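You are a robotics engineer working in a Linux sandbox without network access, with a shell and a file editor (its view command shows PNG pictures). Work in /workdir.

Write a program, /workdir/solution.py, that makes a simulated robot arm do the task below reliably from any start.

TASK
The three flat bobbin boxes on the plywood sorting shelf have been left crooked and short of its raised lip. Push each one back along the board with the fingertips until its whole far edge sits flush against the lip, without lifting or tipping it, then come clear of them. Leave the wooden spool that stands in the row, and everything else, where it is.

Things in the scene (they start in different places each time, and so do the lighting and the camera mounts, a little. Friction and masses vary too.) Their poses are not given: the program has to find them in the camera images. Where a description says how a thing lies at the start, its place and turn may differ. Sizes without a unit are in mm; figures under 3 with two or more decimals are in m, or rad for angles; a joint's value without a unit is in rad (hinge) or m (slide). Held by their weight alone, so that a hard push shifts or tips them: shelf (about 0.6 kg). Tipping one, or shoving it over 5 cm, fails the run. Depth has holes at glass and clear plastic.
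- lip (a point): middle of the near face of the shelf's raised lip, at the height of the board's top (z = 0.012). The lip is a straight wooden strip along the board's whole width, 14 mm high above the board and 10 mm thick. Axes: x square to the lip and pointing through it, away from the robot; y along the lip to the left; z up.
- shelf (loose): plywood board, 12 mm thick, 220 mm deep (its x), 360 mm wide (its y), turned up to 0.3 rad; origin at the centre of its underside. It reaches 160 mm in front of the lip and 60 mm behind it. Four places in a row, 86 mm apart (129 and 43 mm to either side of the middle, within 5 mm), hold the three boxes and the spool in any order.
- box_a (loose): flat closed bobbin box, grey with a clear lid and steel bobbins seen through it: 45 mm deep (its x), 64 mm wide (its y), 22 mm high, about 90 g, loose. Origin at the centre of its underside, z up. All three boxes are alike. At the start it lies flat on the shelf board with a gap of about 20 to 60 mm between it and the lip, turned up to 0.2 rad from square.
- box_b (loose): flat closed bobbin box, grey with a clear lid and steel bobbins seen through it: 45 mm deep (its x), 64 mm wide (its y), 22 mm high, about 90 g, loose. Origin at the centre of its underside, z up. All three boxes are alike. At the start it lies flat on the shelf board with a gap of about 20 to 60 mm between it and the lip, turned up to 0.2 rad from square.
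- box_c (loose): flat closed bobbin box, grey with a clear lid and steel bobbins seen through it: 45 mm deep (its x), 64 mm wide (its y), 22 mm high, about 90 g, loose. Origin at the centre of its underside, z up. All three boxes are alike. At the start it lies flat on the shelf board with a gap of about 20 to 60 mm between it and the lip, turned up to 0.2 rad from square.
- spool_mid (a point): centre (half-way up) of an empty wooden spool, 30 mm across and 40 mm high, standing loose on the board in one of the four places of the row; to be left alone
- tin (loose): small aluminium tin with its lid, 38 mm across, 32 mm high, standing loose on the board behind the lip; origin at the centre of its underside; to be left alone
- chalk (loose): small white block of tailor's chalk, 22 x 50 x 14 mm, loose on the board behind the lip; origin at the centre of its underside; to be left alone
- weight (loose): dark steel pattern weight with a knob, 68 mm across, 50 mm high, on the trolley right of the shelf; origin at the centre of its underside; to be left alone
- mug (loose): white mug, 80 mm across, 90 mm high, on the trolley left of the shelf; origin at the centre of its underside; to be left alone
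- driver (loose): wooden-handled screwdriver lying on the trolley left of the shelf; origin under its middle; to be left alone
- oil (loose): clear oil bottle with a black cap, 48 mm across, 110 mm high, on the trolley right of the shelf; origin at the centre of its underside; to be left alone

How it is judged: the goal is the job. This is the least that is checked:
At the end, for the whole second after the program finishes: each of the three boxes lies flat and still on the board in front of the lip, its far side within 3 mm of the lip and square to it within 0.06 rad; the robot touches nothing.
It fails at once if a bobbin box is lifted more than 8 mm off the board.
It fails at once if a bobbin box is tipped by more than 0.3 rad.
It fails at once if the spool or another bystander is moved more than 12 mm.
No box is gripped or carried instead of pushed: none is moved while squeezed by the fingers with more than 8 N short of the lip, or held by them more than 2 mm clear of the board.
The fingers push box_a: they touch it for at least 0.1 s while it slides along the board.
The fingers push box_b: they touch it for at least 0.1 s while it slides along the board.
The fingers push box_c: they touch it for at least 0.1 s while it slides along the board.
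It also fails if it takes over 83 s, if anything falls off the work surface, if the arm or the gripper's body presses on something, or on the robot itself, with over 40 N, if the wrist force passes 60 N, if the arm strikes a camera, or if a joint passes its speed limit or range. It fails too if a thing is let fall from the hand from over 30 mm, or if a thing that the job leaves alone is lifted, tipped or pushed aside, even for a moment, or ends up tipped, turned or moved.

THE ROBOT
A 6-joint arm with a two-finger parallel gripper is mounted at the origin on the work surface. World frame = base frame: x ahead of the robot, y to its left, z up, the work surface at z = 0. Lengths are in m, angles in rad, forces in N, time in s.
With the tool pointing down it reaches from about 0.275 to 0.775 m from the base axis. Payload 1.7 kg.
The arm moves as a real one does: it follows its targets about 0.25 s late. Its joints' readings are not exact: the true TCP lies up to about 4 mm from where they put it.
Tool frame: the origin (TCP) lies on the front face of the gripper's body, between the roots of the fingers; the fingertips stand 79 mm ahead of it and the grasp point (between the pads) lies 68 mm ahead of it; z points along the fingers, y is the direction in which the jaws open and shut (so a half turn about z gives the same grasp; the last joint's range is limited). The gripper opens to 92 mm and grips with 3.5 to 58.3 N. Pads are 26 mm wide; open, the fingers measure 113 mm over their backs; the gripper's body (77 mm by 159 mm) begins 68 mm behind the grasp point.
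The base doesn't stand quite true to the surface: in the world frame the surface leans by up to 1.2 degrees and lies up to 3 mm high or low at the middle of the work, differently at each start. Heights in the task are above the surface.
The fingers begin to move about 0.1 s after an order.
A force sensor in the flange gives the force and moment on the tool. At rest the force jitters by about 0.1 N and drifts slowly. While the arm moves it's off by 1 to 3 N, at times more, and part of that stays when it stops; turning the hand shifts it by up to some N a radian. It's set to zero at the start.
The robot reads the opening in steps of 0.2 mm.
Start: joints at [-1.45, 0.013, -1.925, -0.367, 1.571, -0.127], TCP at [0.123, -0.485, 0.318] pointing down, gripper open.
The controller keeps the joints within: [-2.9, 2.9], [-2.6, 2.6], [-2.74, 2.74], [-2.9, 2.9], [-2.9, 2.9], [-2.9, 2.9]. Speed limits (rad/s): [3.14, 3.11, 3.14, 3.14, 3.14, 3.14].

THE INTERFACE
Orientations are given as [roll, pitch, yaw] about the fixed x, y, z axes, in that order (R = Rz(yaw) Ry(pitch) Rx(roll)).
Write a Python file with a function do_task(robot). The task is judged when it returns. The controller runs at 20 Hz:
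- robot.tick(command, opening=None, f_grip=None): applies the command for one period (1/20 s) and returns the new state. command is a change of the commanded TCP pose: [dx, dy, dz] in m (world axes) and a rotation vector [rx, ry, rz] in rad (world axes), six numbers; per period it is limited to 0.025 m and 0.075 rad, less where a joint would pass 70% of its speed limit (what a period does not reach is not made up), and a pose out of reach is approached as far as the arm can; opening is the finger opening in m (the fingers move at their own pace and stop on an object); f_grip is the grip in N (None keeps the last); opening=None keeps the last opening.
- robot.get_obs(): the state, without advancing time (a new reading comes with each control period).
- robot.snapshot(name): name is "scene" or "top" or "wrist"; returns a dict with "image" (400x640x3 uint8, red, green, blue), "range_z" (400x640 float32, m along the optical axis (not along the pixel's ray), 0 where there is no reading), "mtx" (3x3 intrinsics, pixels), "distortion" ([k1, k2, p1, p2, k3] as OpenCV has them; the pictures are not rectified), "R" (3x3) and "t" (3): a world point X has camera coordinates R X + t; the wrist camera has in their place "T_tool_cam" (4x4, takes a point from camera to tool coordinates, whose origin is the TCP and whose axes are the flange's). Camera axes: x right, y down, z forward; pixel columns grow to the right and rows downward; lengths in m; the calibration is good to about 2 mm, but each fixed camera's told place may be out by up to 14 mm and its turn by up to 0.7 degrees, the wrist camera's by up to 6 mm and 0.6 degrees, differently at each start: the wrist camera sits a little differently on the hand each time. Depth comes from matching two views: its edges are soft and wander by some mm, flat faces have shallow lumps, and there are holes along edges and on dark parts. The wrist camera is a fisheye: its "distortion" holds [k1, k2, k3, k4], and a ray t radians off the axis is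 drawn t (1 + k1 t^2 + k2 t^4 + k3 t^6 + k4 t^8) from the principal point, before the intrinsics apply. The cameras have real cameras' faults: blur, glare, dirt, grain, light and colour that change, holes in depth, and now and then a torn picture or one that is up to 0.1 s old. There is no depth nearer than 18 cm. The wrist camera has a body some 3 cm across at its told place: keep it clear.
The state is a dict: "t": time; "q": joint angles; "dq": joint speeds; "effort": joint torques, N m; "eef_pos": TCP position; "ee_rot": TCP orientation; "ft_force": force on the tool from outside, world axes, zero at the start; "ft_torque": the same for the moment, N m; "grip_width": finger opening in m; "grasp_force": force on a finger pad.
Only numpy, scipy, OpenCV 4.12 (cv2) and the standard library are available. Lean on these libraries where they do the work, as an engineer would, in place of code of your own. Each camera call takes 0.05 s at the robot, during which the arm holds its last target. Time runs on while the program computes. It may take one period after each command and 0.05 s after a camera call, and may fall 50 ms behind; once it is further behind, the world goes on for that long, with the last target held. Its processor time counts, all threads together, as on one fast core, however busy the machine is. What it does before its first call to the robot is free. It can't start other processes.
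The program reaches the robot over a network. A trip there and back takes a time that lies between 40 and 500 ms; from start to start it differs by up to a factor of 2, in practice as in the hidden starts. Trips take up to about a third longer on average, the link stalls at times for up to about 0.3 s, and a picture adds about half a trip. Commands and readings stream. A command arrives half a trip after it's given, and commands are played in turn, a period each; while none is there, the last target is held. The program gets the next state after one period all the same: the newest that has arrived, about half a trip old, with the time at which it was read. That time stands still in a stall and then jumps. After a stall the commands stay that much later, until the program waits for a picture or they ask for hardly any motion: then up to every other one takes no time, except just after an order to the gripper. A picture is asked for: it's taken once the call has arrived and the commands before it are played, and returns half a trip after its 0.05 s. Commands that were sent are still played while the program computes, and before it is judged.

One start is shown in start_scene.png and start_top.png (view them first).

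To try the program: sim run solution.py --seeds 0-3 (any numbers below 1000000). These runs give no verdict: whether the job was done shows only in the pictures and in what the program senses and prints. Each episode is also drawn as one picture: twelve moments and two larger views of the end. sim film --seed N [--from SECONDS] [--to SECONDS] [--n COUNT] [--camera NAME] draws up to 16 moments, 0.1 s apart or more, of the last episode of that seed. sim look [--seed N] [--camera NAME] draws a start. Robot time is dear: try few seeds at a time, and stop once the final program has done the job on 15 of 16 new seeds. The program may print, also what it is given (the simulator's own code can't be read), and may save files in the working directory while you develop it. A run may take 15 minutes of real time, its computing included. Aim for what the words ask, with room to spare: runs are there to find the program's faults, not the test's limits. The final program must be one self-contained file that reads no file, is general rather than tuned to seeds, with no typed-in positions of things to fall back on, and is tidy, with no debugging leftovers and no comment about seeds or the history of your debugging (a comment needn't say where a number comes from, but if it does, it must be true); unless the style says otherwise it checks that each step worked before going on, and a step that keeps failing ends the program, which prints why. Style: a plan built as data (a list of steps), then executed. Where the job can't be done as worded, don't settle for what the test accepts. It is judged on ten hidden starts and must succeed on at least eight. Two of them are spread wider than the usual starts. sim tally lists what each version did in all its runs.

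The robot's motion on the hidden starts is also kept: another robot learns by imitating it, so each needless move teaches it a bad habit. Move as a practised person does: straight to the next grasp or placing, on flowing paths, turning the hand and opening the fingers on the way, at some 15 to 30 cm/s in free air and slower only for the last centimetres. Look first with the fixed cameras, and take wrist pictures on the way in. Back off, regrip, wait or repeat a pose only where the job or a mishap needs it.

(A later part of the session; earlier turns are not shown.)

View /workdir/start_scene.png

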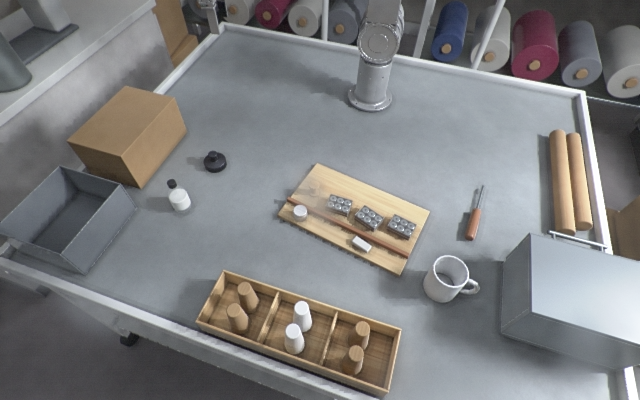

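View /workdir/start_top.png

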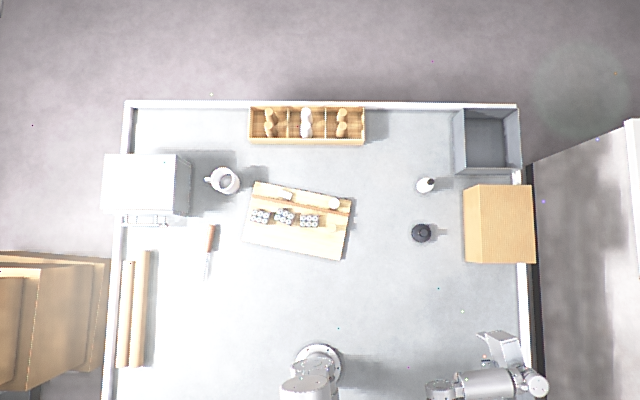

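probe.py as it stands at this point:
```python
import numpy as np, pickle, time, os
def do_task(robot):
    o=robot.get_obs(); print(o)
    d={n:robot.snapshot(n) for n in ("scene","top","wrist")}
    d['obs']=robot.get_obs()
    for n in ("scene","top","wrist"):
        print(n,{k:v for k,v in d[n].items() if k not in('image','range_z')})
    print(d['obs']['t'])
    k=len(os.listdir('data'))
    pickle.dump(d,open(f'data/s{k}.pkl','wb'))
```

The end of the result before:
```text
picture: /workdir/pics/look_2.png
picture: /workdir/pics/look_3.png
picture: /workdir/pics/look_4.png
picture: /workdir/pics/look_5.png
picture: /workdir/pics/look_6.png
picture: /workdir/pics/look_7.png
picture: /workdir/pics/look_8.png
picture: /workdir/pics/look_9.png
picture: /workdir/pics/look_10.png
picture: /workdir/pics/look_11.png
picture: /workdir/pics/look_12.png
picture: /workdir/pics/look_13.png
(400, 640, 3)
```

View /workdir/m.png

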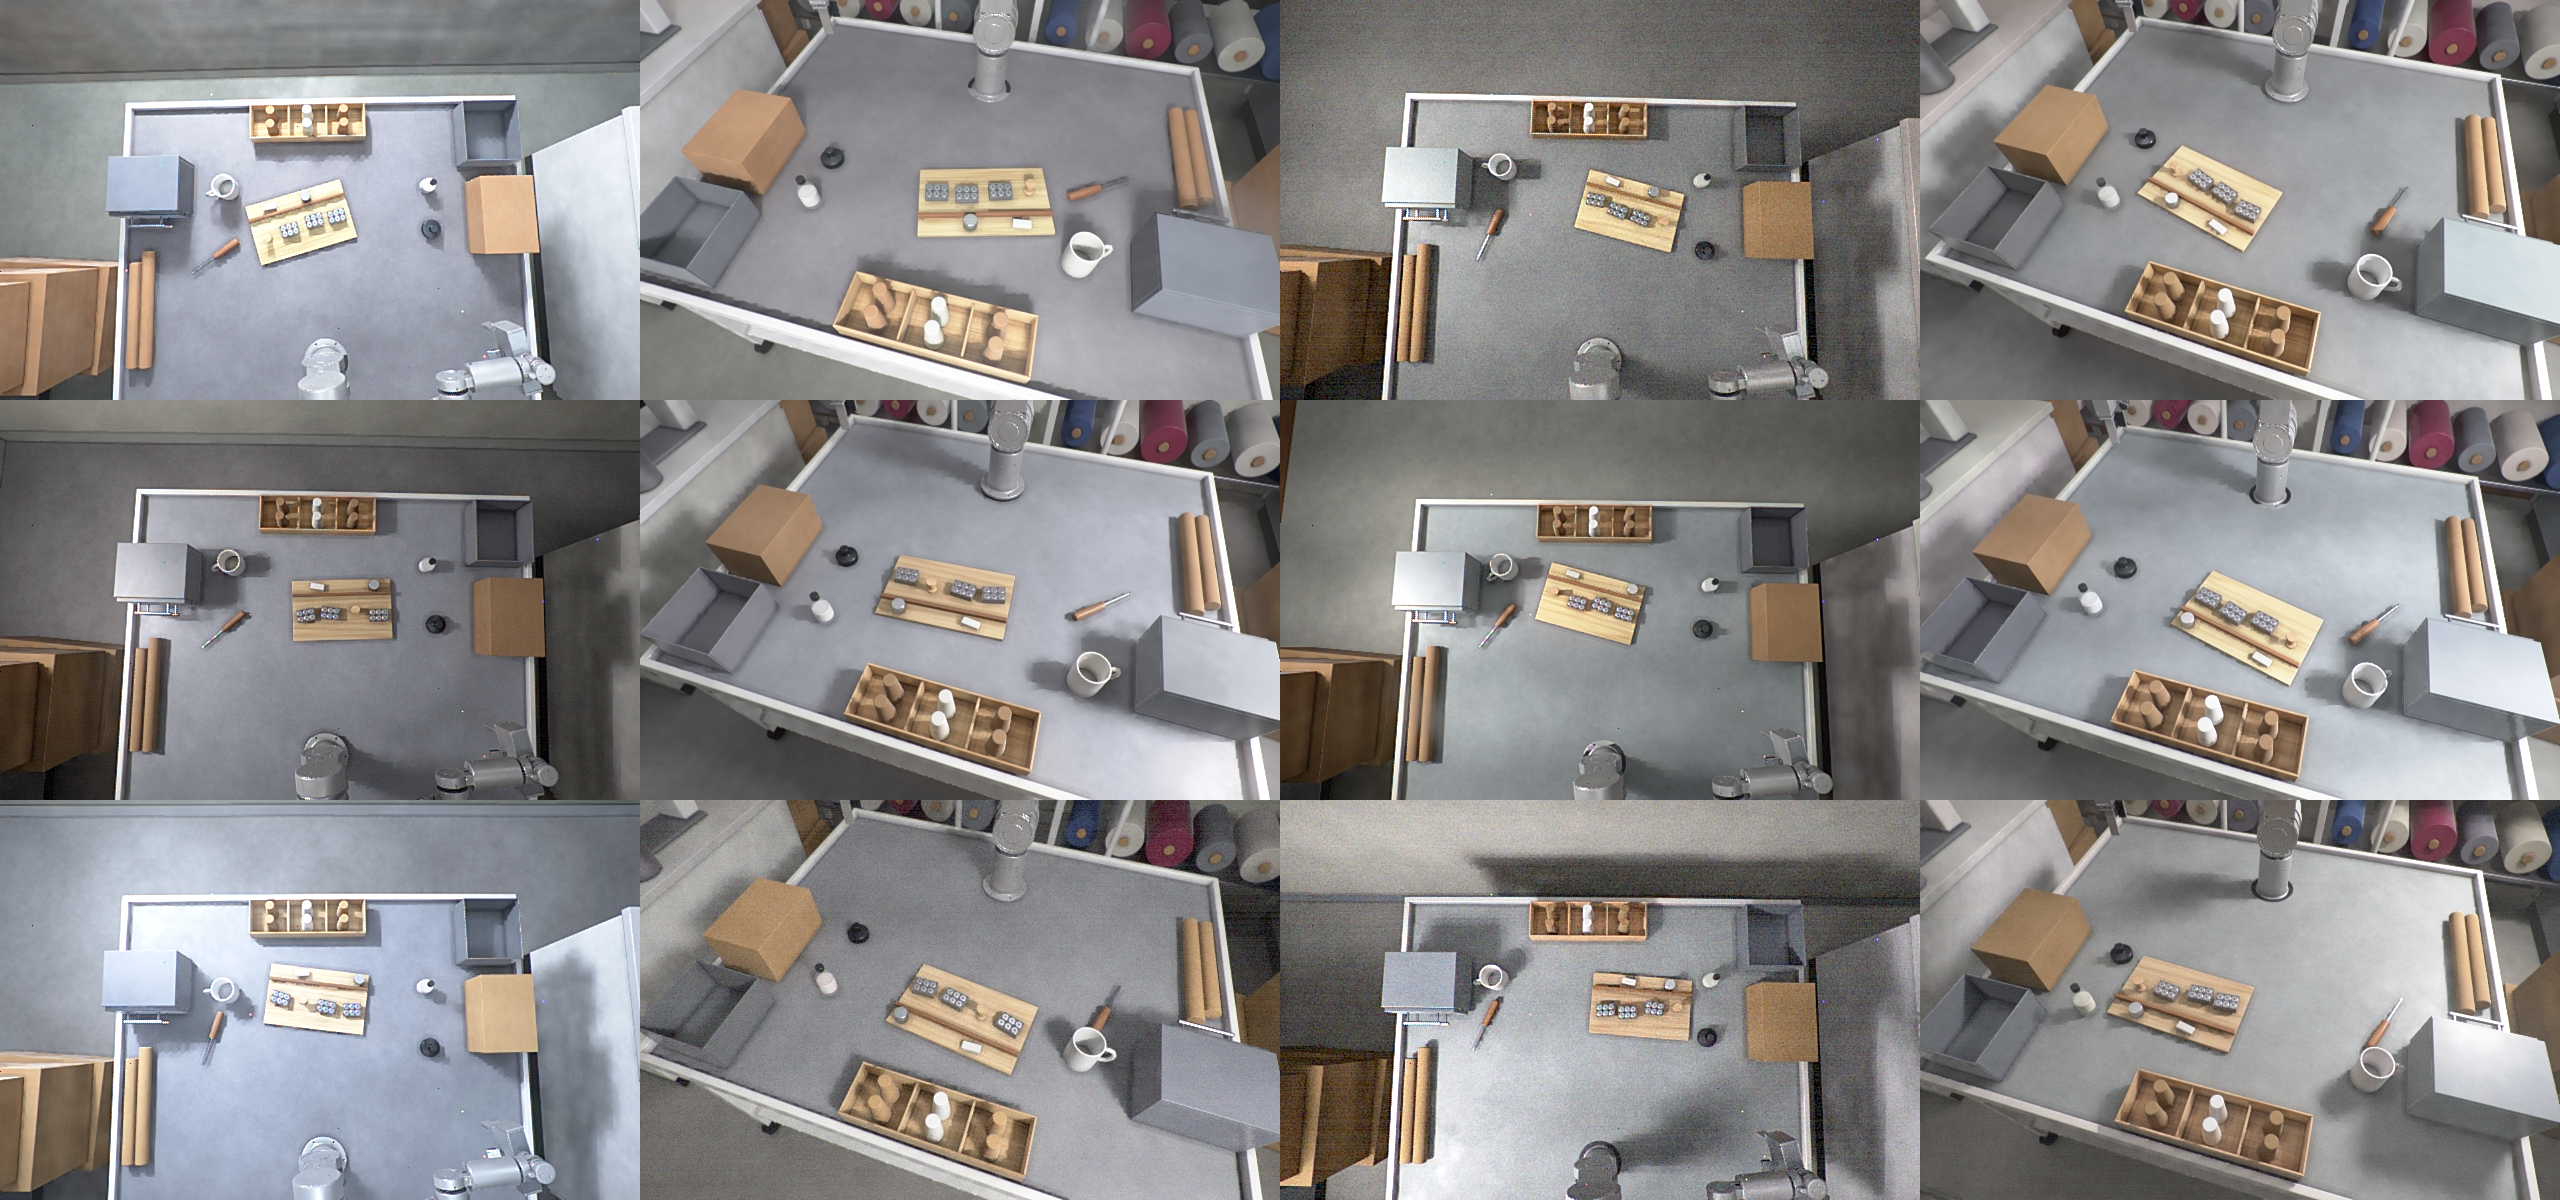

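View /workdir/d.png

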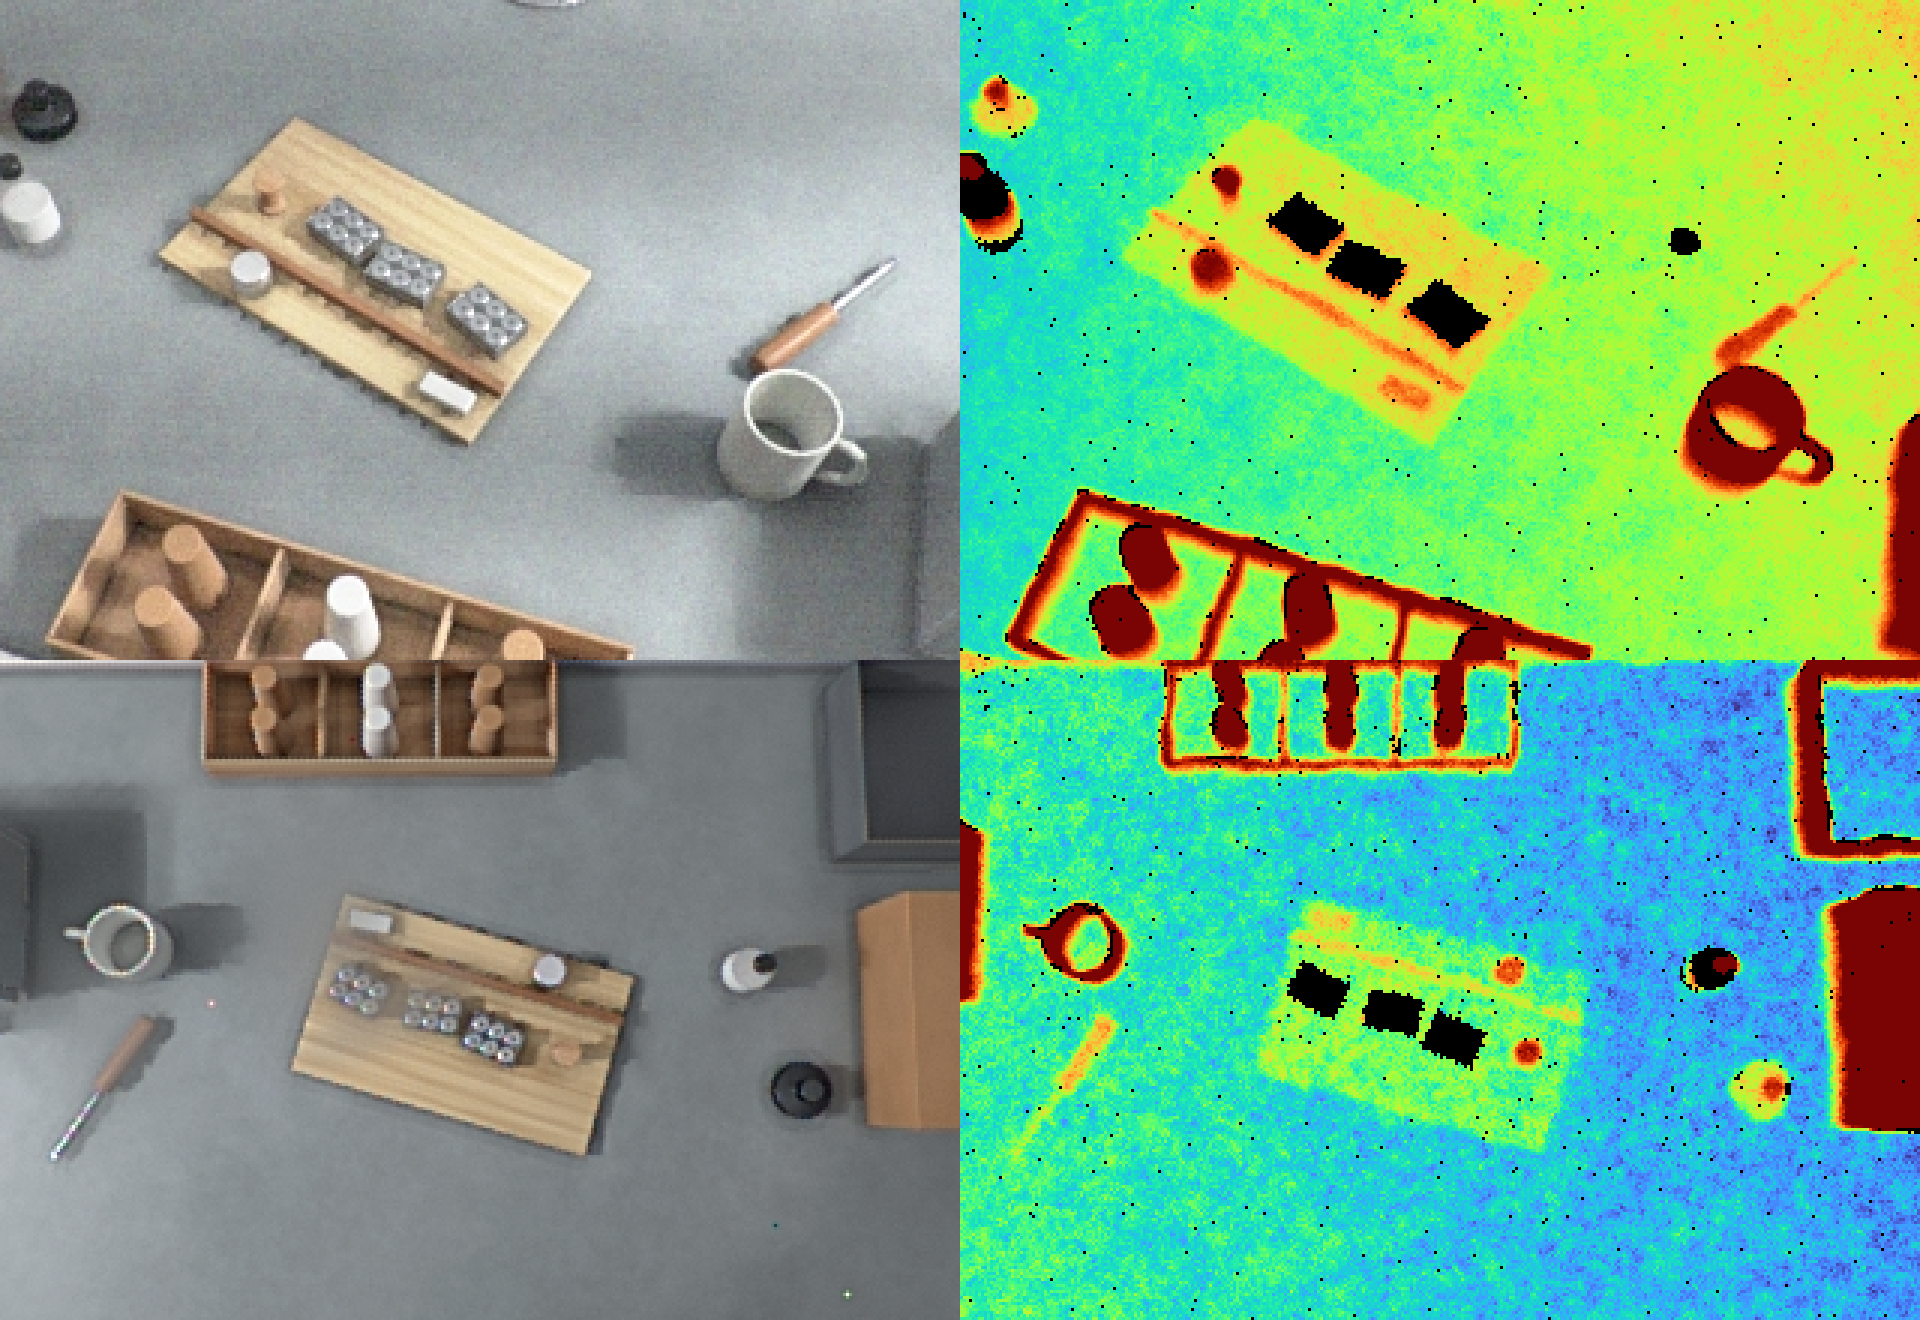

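```bash
cd /workdir; cat > base.py <<'E'
import cv2
import numpy as np
from scipy.spatial.transform import Rotation
cv2.setNumThreads(1)
DT=0.05
def rotz(a): return Rotation.from_euler('z',a).as_matrix()
class View:
    def __init__(s,shot,obs=None):
        s.shot=shot; s.K=shot['mtx']; s.D=np.asarray(shot['distortion'],float)
        s.fish='T_tool_cam' in shot
        if s.fish:
            Rt=Rotation.from_euler('xyz',obs['ee_rot']).as_matrix(); T=shot['T_tool_cam']
            s.R=Rt@T[:3,:3]; s.c=obs['eef_pos']+Rt@T[:3,3]
        else:
            s.R=shot['R'].T; s.c=-s.R@shot['t']
    def rays(s,uv):
        uv=np.asarray(uv,float).reshape(-1,1,2)
        xy=(cv2.fisheye.undistortPoints(uv,s.K,s.D) if s.fish else cv2.undistortPoints(uv,s.K,s.D)).reshape(-1,2)
        return np.c_[xy,np.ones(len(xy))]@s.R.T
    def cloud(s,step=2):
        z=s.shot['range_z'][::step,::step]; v,u=np.nonzero(z>0)
        return s.c+s.rays(np.c_[u,v]*step)*z[v,u,None]
    def project(s,X):
        P=(X.reshape(-1,3)-s.c)@s.R
        xy=P[:,:2]/P[:,2:]
        if s.fish: uv=cv2.fisheye.distortPoints(xy[None],s.K,s.D)
        else: uv=cv2.projectPoints(P,np.zeros(3),np.zeros(3),s.K,s.D)[0]
        return uv.reshape(X.shape[:-1]+(2,))
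def fit_plane(P,tols):
    A=np.c_[P[:,:2],np.ones(len(P))]; c=np.array([0,0,np.median(P[:,2])])
    for t in tols:
        k=abs(P[:,2]-A@c)<t; c=np.linalg.lstsq(A[k],P[k,2],rcond=None)[0]
    return c
def coarse(v):
    P=v.cloud(1); P=P[(P[:,0]>.2)&(P[:,0]<.8)&(abs(P[:,1])<.45)]
    c=fit_plane(P[::5],(.02,.01,.006,.005)); h=P[:,2]-P[:,:2]@c[:2]-c[2]
    g=.005; ij=((P[:,:2]-(.2,-.45))/g).astype(int); n=(120,180)
    idx=np.ravel_multi_index(ij.T,n,mode='clip')
    sc=np.where(h>.03,0,np.clip((h-.006)/.006,-1,1))
    S=(np.bincount(idx,sc,n[0]*n[1])/np.maximum(np.bincount(idx,None,n[0]*n[1]),1)).reshape(n).astype('f4')
    best=[]
    gx,gy=np.mgrid[-40:41,-48:49]*g
    for a in np.arange(-.6,.61,.03):
        x=gx*np.cos(a)+gy*np.sin(a); y=-gx*np.sin(a)+gy*np.cos(a)
        d=np.maximum(abs(x)-.11,abs(y)-.18)
        T=(np.clip(-d/g,-1,1)*(d<.025)).astype('f4')
        r=cv2.filter2D(S,-1,T,borderType=cv2.BORDER_CONSTANT); _,m,_,l=cv2.minMaxLoc(r)
        best.append((m/abs(T).sum(),a,.2+(l[1]+.5)*g,-.45+(l[0]+.5)*g))
    return max(best),c
E
cat > t.py <<'E'
from base import *; import pickle,time
d=pickle.load(open('data/s0.pkl','rb'))
for n in('scene','top'):
    t=time.time();print(coarse(View(d[n])),time.time()-t)
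E
python3 t.py
cat base.py > probe.py; cat >> probe.py <<'E'
import pickle,os
def do_task(robot):
    d={n:robot.snapshot(n) for n in ("scene","top","wrist")}
    o=d['obs']=robot.get_obs()
    (m,a,x,y),c=coarse(View(d['scene'])); print(m,a,x,y,c)
    lip=np.array([x,y,0])+rotz(a)@[.05,0,0]; lip[2]=.012
    st={'p':o['eef_pos'].copy(),'R':Rotation.from_euler('xyz',o['ee_rot'])}
    log=[]
    def tick(cmd,op=None):
        o=robot.tick(cmd,opening=op); log.append((st['p'].copy(),o)); return o
    def move(p,T,op=None):
        R=Rotation.from_euler('xyz',[np.pi,0,a]); rv=(R*st['R'].inv()).as_rotvec(); dp=p-st['p']
        u=np.linspace(0,1,int(T/DT)+1); s=u*u*(3-2*u)
        for k in np.diff(s):
            st['p']=st['p']+dp*k; tick(np.r_[dp*k,rv*k],op)
        st['R']=R
    def shot(name,w):
        for _ in range(w): tick(np.zeros(6))
        t0=robot.get_obs()['t']; s=robot.snapshot('wrist'); o=robot.get_obs(); d[name]=(s,o); print(name,t0,o['t'],(o['eef_pos']-st['p'])*1e3)
    move(lip+rotz(a)@[-.11,-.06,.26],2.4,.032)
    shot('v0',0); shot('v1',6)
    move(lip+rotz(a)@[-.06,-.043,.14],1.0)
    shot('v2',8)
    d['log']=log
    pickle.dump(d,open(f"data/p{len(os.listdir('data'))}.pkl",'wb'))
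E
sim run probe.py --seeds 0-3; ls data
```

```text
((np.float32(0.7100722), np.float64(-0.2999999999999997), 0.48750000000000004, -0.04749999999999999), array([-0.00820655,  0.01986628,  0.02093277])) 0.14208340644836426
((np.float32(0.67042035), np.float64(-0.2999999999999997), 0.5025, -0.04749999999999999), array([-0.00353592,  0.01282212,  0.00918591])) 0.11601758003234863
seed 0: ran (7.62 s, 0.07 s of it while the program computed)
  peaks (forces smoothed over 0.04 s; joint_speed as a share of its limit): {'wrist_N': 0.47, 'joint_speed': 0.24}
  printed:
    0.7100722 -0.2999999999999997 0.48750000000000004 -0.04749999999999999 [-0.00820655  0.01986628  0.02093277]
    v0 3.375 3.7417 [-5.73769218 -6.35099509  1.68139372]
    v1 4.0583 4.4333 [-0.06377964 -0.22777123  0.53510784]
    v2 5.8333 6.225 [-0.09846961 -0.15734405  1.29324639]
seed 1: ran (6.79 s, 0.07 s of it while the program computed)
  peaks (forces smoothed over 0.04 s; joint_speed as a share of its limit): {'wrist_N': 0.58, 'joint_speed': 0.31}
  printed:
    0.7019568 0.2700000000000008 0.5025 0.08249999999999996 [-0.01472696  0.00519238  0.00015932]
    v0 3.0083 3.2333 [-7.41275737 -9.44613424  2.18597301]
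    v1 3.5333 3.7667 [-0.25932121 -0.37521599  0.41019555]
    v2 5.175 5.4417 [-0.07282905 -0.15064194  1.13747092]
seed 2: ran (6.81 s, 0.08 s of it while the program computed)
  peaks (forces smoothed over 0.04 s; joint_speed as a share of its limit): {'wrist_N': 0.5, 'joint_speed': 0.22}
  printed:
    0.68250877 -0.23999999999999966 0.5275000000000001 -0.09250000000000003 [ 0.00435495  0.02487821 -0.00985245]
    v0 3.1 3.3167 [-7.01962715 -6.37207899  1.91794274]
    v1 3.6167 3.8333 [-0.27203751 -0.27852177  0.3779098 ]
    v2 5.225 5.4583 [-0.14330362 -0.09282581  1.26677066]
seed 3: ran (7.13 s, 0.07 s of it while the program computed)
  peaks (forces smoothed over 0.04 s; joint_speed as a share of its limit): {'wrist_N': 0.55, 'joint_speed': 0.24}
  printed:
    0.7160817 0.06000000000000061 0.5175000000000001 -0.04749999999999999 [ 0.02231627  0.00173036 -0.02035131]
    v0 3.1667 3.4583 [-6.27890694 -5.873742    1.81587181]
    v1 3.775 4.0667 [-0.16321003 -0.2021589   0.33794514]
    v2 5.4583 5.75 [-0.15830789 -0.15430572  1.22477731]
seed 0 drawn, picture: /workdir/pics/film_5_0.png
seed 1 drawn, picture: /workdir/pics/film_5_1.png
seed 2 drawn, picture: /workdir/pics/film_5_2.png
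seed 3 drawn, picture: /workdir/pics/film_5_3.png
4 run
p1.pkl
p2.pkl
p3.pkl
p4.pkl
s0.pkl
```

```bash
cd /workdir; cat > t.py <<'E'
from base import *; import pickle,time
rows=[]
for k in range(1,5):
    d=pickle.load(open(f'data/p{k}.pkl','rb'))
    s,o=d['v1']; v=View(s,o)
    z=s['range_z']; P=v.cloud(1); H=np.zeros(z.shape); H[z>0]=P[:,2]
    c=cv2.applyColorMap(np.clip((H+.015)/.075*255,0,255).astype('u1'),cv2.COLORMAP_TURBO);c[z==0]=0
    rows.append(np.hstack([s['image'][...,::-1],c,d['v2'][0]['image'][...,::-1]]))
    print(s['T_tool_cam'][:3].round(4),s['mtx'],s['distortion'])
    print((o['ee_rot']),d['v2'][1]['ee_rot'])
cv2.imwrite('d.png',np.vstack(rows))
for p,o in d['log'][::3]: print(round(o['t'],3),p.round(4),o['eef_pos'].round(4),o['ft_force'].round(2))
E
python3 t.py
```

View /workdir/d.png

View /workdir/pics/film_5_0.png

```text
[[ 1.200e-03 -9.575e-01 -2.885e-01  8.220e-02]
 [ 1.000e+00  1.100e-03  2.000e-04  2.370e-02]
 [ 1.000e-04 -2.885e-01  9.575e-01 -8.280e-02]] [[352.83333333   0.         319.5       ]
 [  0.         353.72222222 199.5       ]
 [  0.           0.           1.        ]] [ 0.36997  1.08953 -2.08584  0.91086]
[ 3.14152056e+00 -1.26810286e-03 -3.00189794e-01] [ 3.14156325e+00 -2.07148158e-03 -3.00028945e-01]
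[[ 1.200e-03 -9.575e-01 -2.885e-01  8.220e-02]
 [ 1.000e+00  1.100e-03  2.000e-04  2.370e-02]
 [ 1.000e-04 -2.885e-01  9.575e-01 -8.280e-02]] [[352.83333333   0.         319.5       ]
 [  0.         353.72222222 199.5       ]
 [  0.           0.           1.        ]] [ 0.36997  1.08953 -2.08584  0.91086]
[ 3.14125906e+00 -7.38145014e-04  5.95537119e-02] [ 3.14121275e+00 -1.54618808e-03  6.01451019e-02]
[[ 1.200e-03 -9.575e-01 -2.885e-01  8.220e-02]
 [ 1.000e+00  1.100e-03  2.000e-04  2.370e-02]
 [ 1.000e-04 -2.885e-01  9.575e-01 -8.280e-02]] [[352.83333333   0.         319.5       ]
 [  0.         353.72222222 199.5       ]
 [  0.           0.           1.        ]] [ 0.36997  1.08953 -2.08584  0.91086]
[ 3.14124067e+00 -8.74311833e-04  2.69114400e-01] [ 3.14125479e+00 -1.58087629e-03  2.70169597e-01]
[[ 1.200e-03 -9.575e-01 -2.885e-01  8.220e-02]
 [ 1.000e+00  1.100e-03  2.000e-04  2.370e-02]
 [ 1.000e-04 -2.885e-01  9.575e-01 -8.280e-02]] [[352.83333333   0.         319.5       ]
 [  0.         353.72222222 199.5       ]
 [  0.           0.           1.        ]] [ 0.36997  1.08953 -2.08584  0.91086]
[ 3.14143530e+00 -8.84222094e-04 -2.40753717e-01] [ 3.14137277e+00 -1.66491502e-03 -2.39787292e-01]
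0.8 [ 0.1231 -0.4842  0.3174] [ 0.1226 -0.4847  0.3175] [-0.04  0.04  0.12]
0.95 [ 0.1295 -0.4775  0.3166] [ 0.1226 -0.4847  0.3175] [0.18 0.13 0.11]
1.1 [ 0.1426 -0.4638  0.3148] [ 0.1228 -0.4845  0.3181] [-0.26 -0.48  0.31]
1.25 [ 0.1614 -0.4441  0.3122] [ 0.1281 -0.479   0.3177] [-0.45 -0.72 -0.33]
1.4 [ 0.1848 -0.4195  0.309 ] [ 0.1396 -0.467   0.3155] [ 0.33 -1.41 -1.16]
1.542 [ 0.212  -0.3911  0.3053] [ 0.1557 -0.4507  0.3135] [-0.44  0.35 -1.28]
1.7 [ 0.2417 -0.36    0.3012] [ 0.1786 -0.4271  0.3105] [ 0.03 -0.71 -0.75]
1.833 [ 0.2729 -0.3272  0.2969] [ 0.2013 -0.4038  0.3075] [ 0.95  0.04 -0.72]
2.0 [ 0.3047 -0.294   0.2926] [ 0.2329 -0.3711  0.3033] [-1.66  1.65 -0.4 ]
2.15 [ 0.3359 -0.2612  0.2883] [ 0.2633 -0.3395  0.2992] [-0.33  0.43 -0.45]
2.292 [ 0.3656 -0.2301  0.2842] [ 0.2928 -0.3087  0.2953] [ 1.3   1.31 -0.94]
2.45 [ 0.3928 -0.2017  0.2805] [ 0.3254 -0.2743  0.2931] [-0.62  1.26 -0.02]
2.592 [ 0.4162 -0.1771  0.2773] [ 0.3527 -0.244   0.2881] [0.13 2.17 0.39]
2.75 [ 0.435  -0.1574  0.2747] [ 0.3814 -0.213   0.2834] [-0.18  3.06 -1.31]
2.892 [ 0.4481 -0.1437  0.2729] [ 0.4044 -0.1885  0.2804] [-1.41  2.87 -0.56]
3.05 [ 0.4545 -0.137   0.2721] [ 0.4256 -0.1658  0.2774] [0.01 1.21 0.29]
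3.425 [ 0.455  -0.1365  0.272 ] [ 0.4517 -0.1394  0.2729] [-0.34  2.21  0.09]
3.575 [ 0.455  -0.1365  0.272 ] [ 0.4537 -0.1376  0.2725] [-0.2   2.47  0.41]
3.933 [ 0.4564 -0.1364  0.2686] [ 0.4548 -0.1367  0.2723] [-0.45  2.38  0.34]
4.083 [ 0.4632 -0.1358  0.2533] [ 0.455  -0.1366  0.2722] [-0.36  2.1   0.37]
4.233 [ 0.4735 -0.1349  0.2298] [ 0.4573 -0.1367  0.2701] [-0.91  2.75  0.8 ]
4.383 [ 0.4852 -0.1339  0.203 ] [ 0.4635 -0.1366  0.2591] [-1.14  2.55  0.59]
4.533 [ 0.4962 -0.1329  0.1779] [ 0.4722 -0.1359  0.2387] [-1.66  2.69  1.13]
4.683 [ 0.5044 -0.1322  0.1593] [ 0.4818 -0.1345  0.2125] [-0.79  2.13  1.53]
4.825 [ 0.5076 -0.1319  0.152 ] [ 0.4914 -0.1334  0.1885] [-0.02  3.57 -0.24]
4.983 [ 0.5076 -0.1319  0.152 ] [ 0.5002 -0.1325  0.1668] [-0.32  2.22 -1.64]
5.125 [ 0.5076 -0.1319  0.152 ] [ 0.5043 -0.1319  0.1559] [-0.17  2.02 -0.4 ]
```

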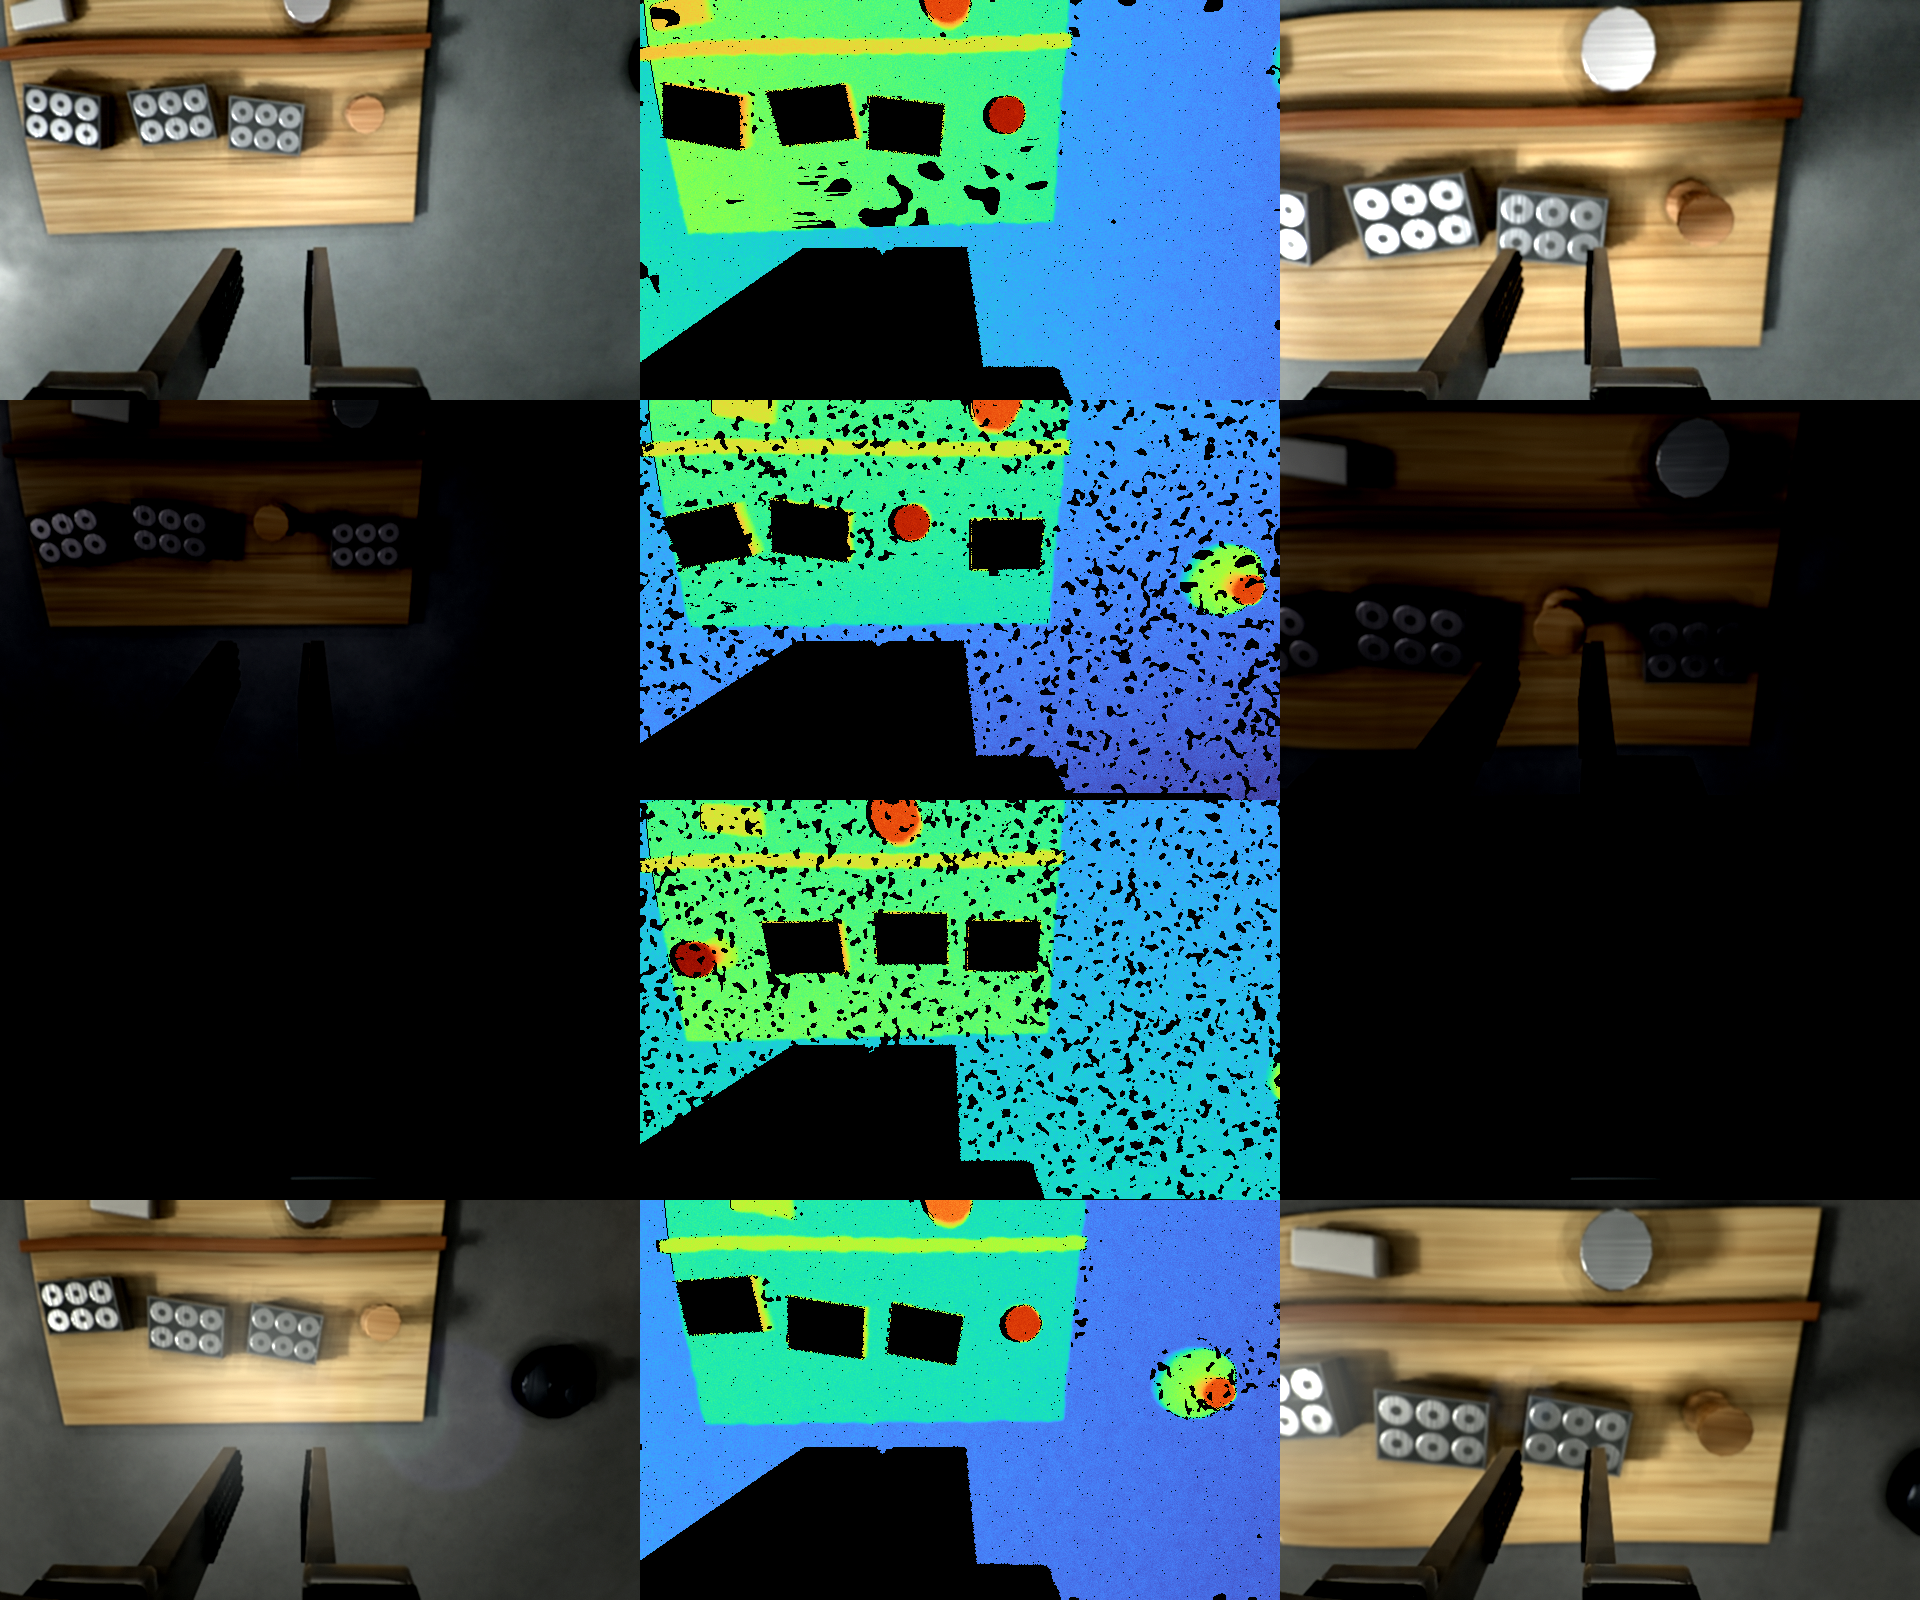

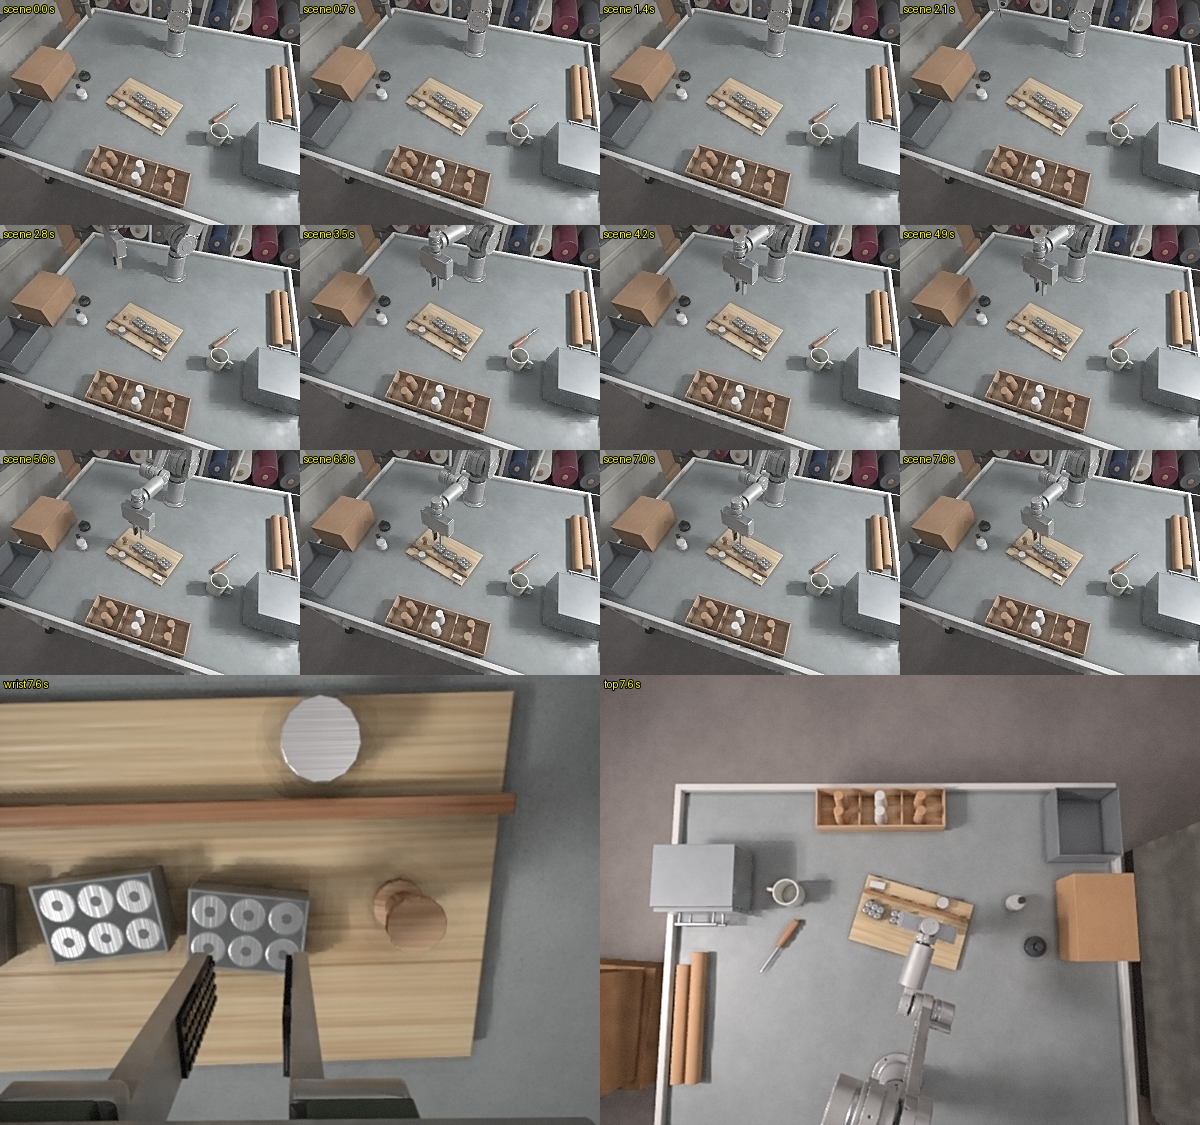

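```bash
cd /workdir; cat > t.py <<'E'
from base import *; import pickle,time
rows=[]
def vis(s):
    z=s['range_z']; im=s['image'][...,::-1].astype('f4'); im=np.clip(im*140/max(np.percentile(im,70),1),0,255).astype('u1')
    c=im.copy(); c[z==0]=c[z==0]//2+np.array([0,0,120],'u1'); return c
for k in range(1,5):
    d=pickle.load(open(f'data/p{k}.pkl','rb'))
    rows.append(np.hstack([cv2.resize(vis(d['wrist'])[200:330,100:460],None,fx=3,fy=3,interpolation=0),cv2.resize(vis(d['v1'][0])[200:330,130:350],None,fx=3,fy=3,interpolation=0),cv2.resize(vis(d['v2'][0])[200:330,130:350],None,fx=3,fy=3,interpolation=0)]))
    print([d[n]['image'].mean() for n in ('scene','top','wrist')])
cv2.imwrite('d.png',np.vstack(rows))
E
python3 t.py
```

View /workdir/d.png

```text
[np.float64(141.58050130208332), np.float64(104.97522916666667), np.float64(110.09175911458334)]
[np.float64(137.90992317708333), np.float64(127.43505859375), np.float64(7.93773828125)]
[np.float64(142.02471875), np.float64(160.10982682291666), np.float64(0.0)]
[np.float64(138.9513515625), np.float64(120.15455078125), np.float64(95.67435286458333)]
```

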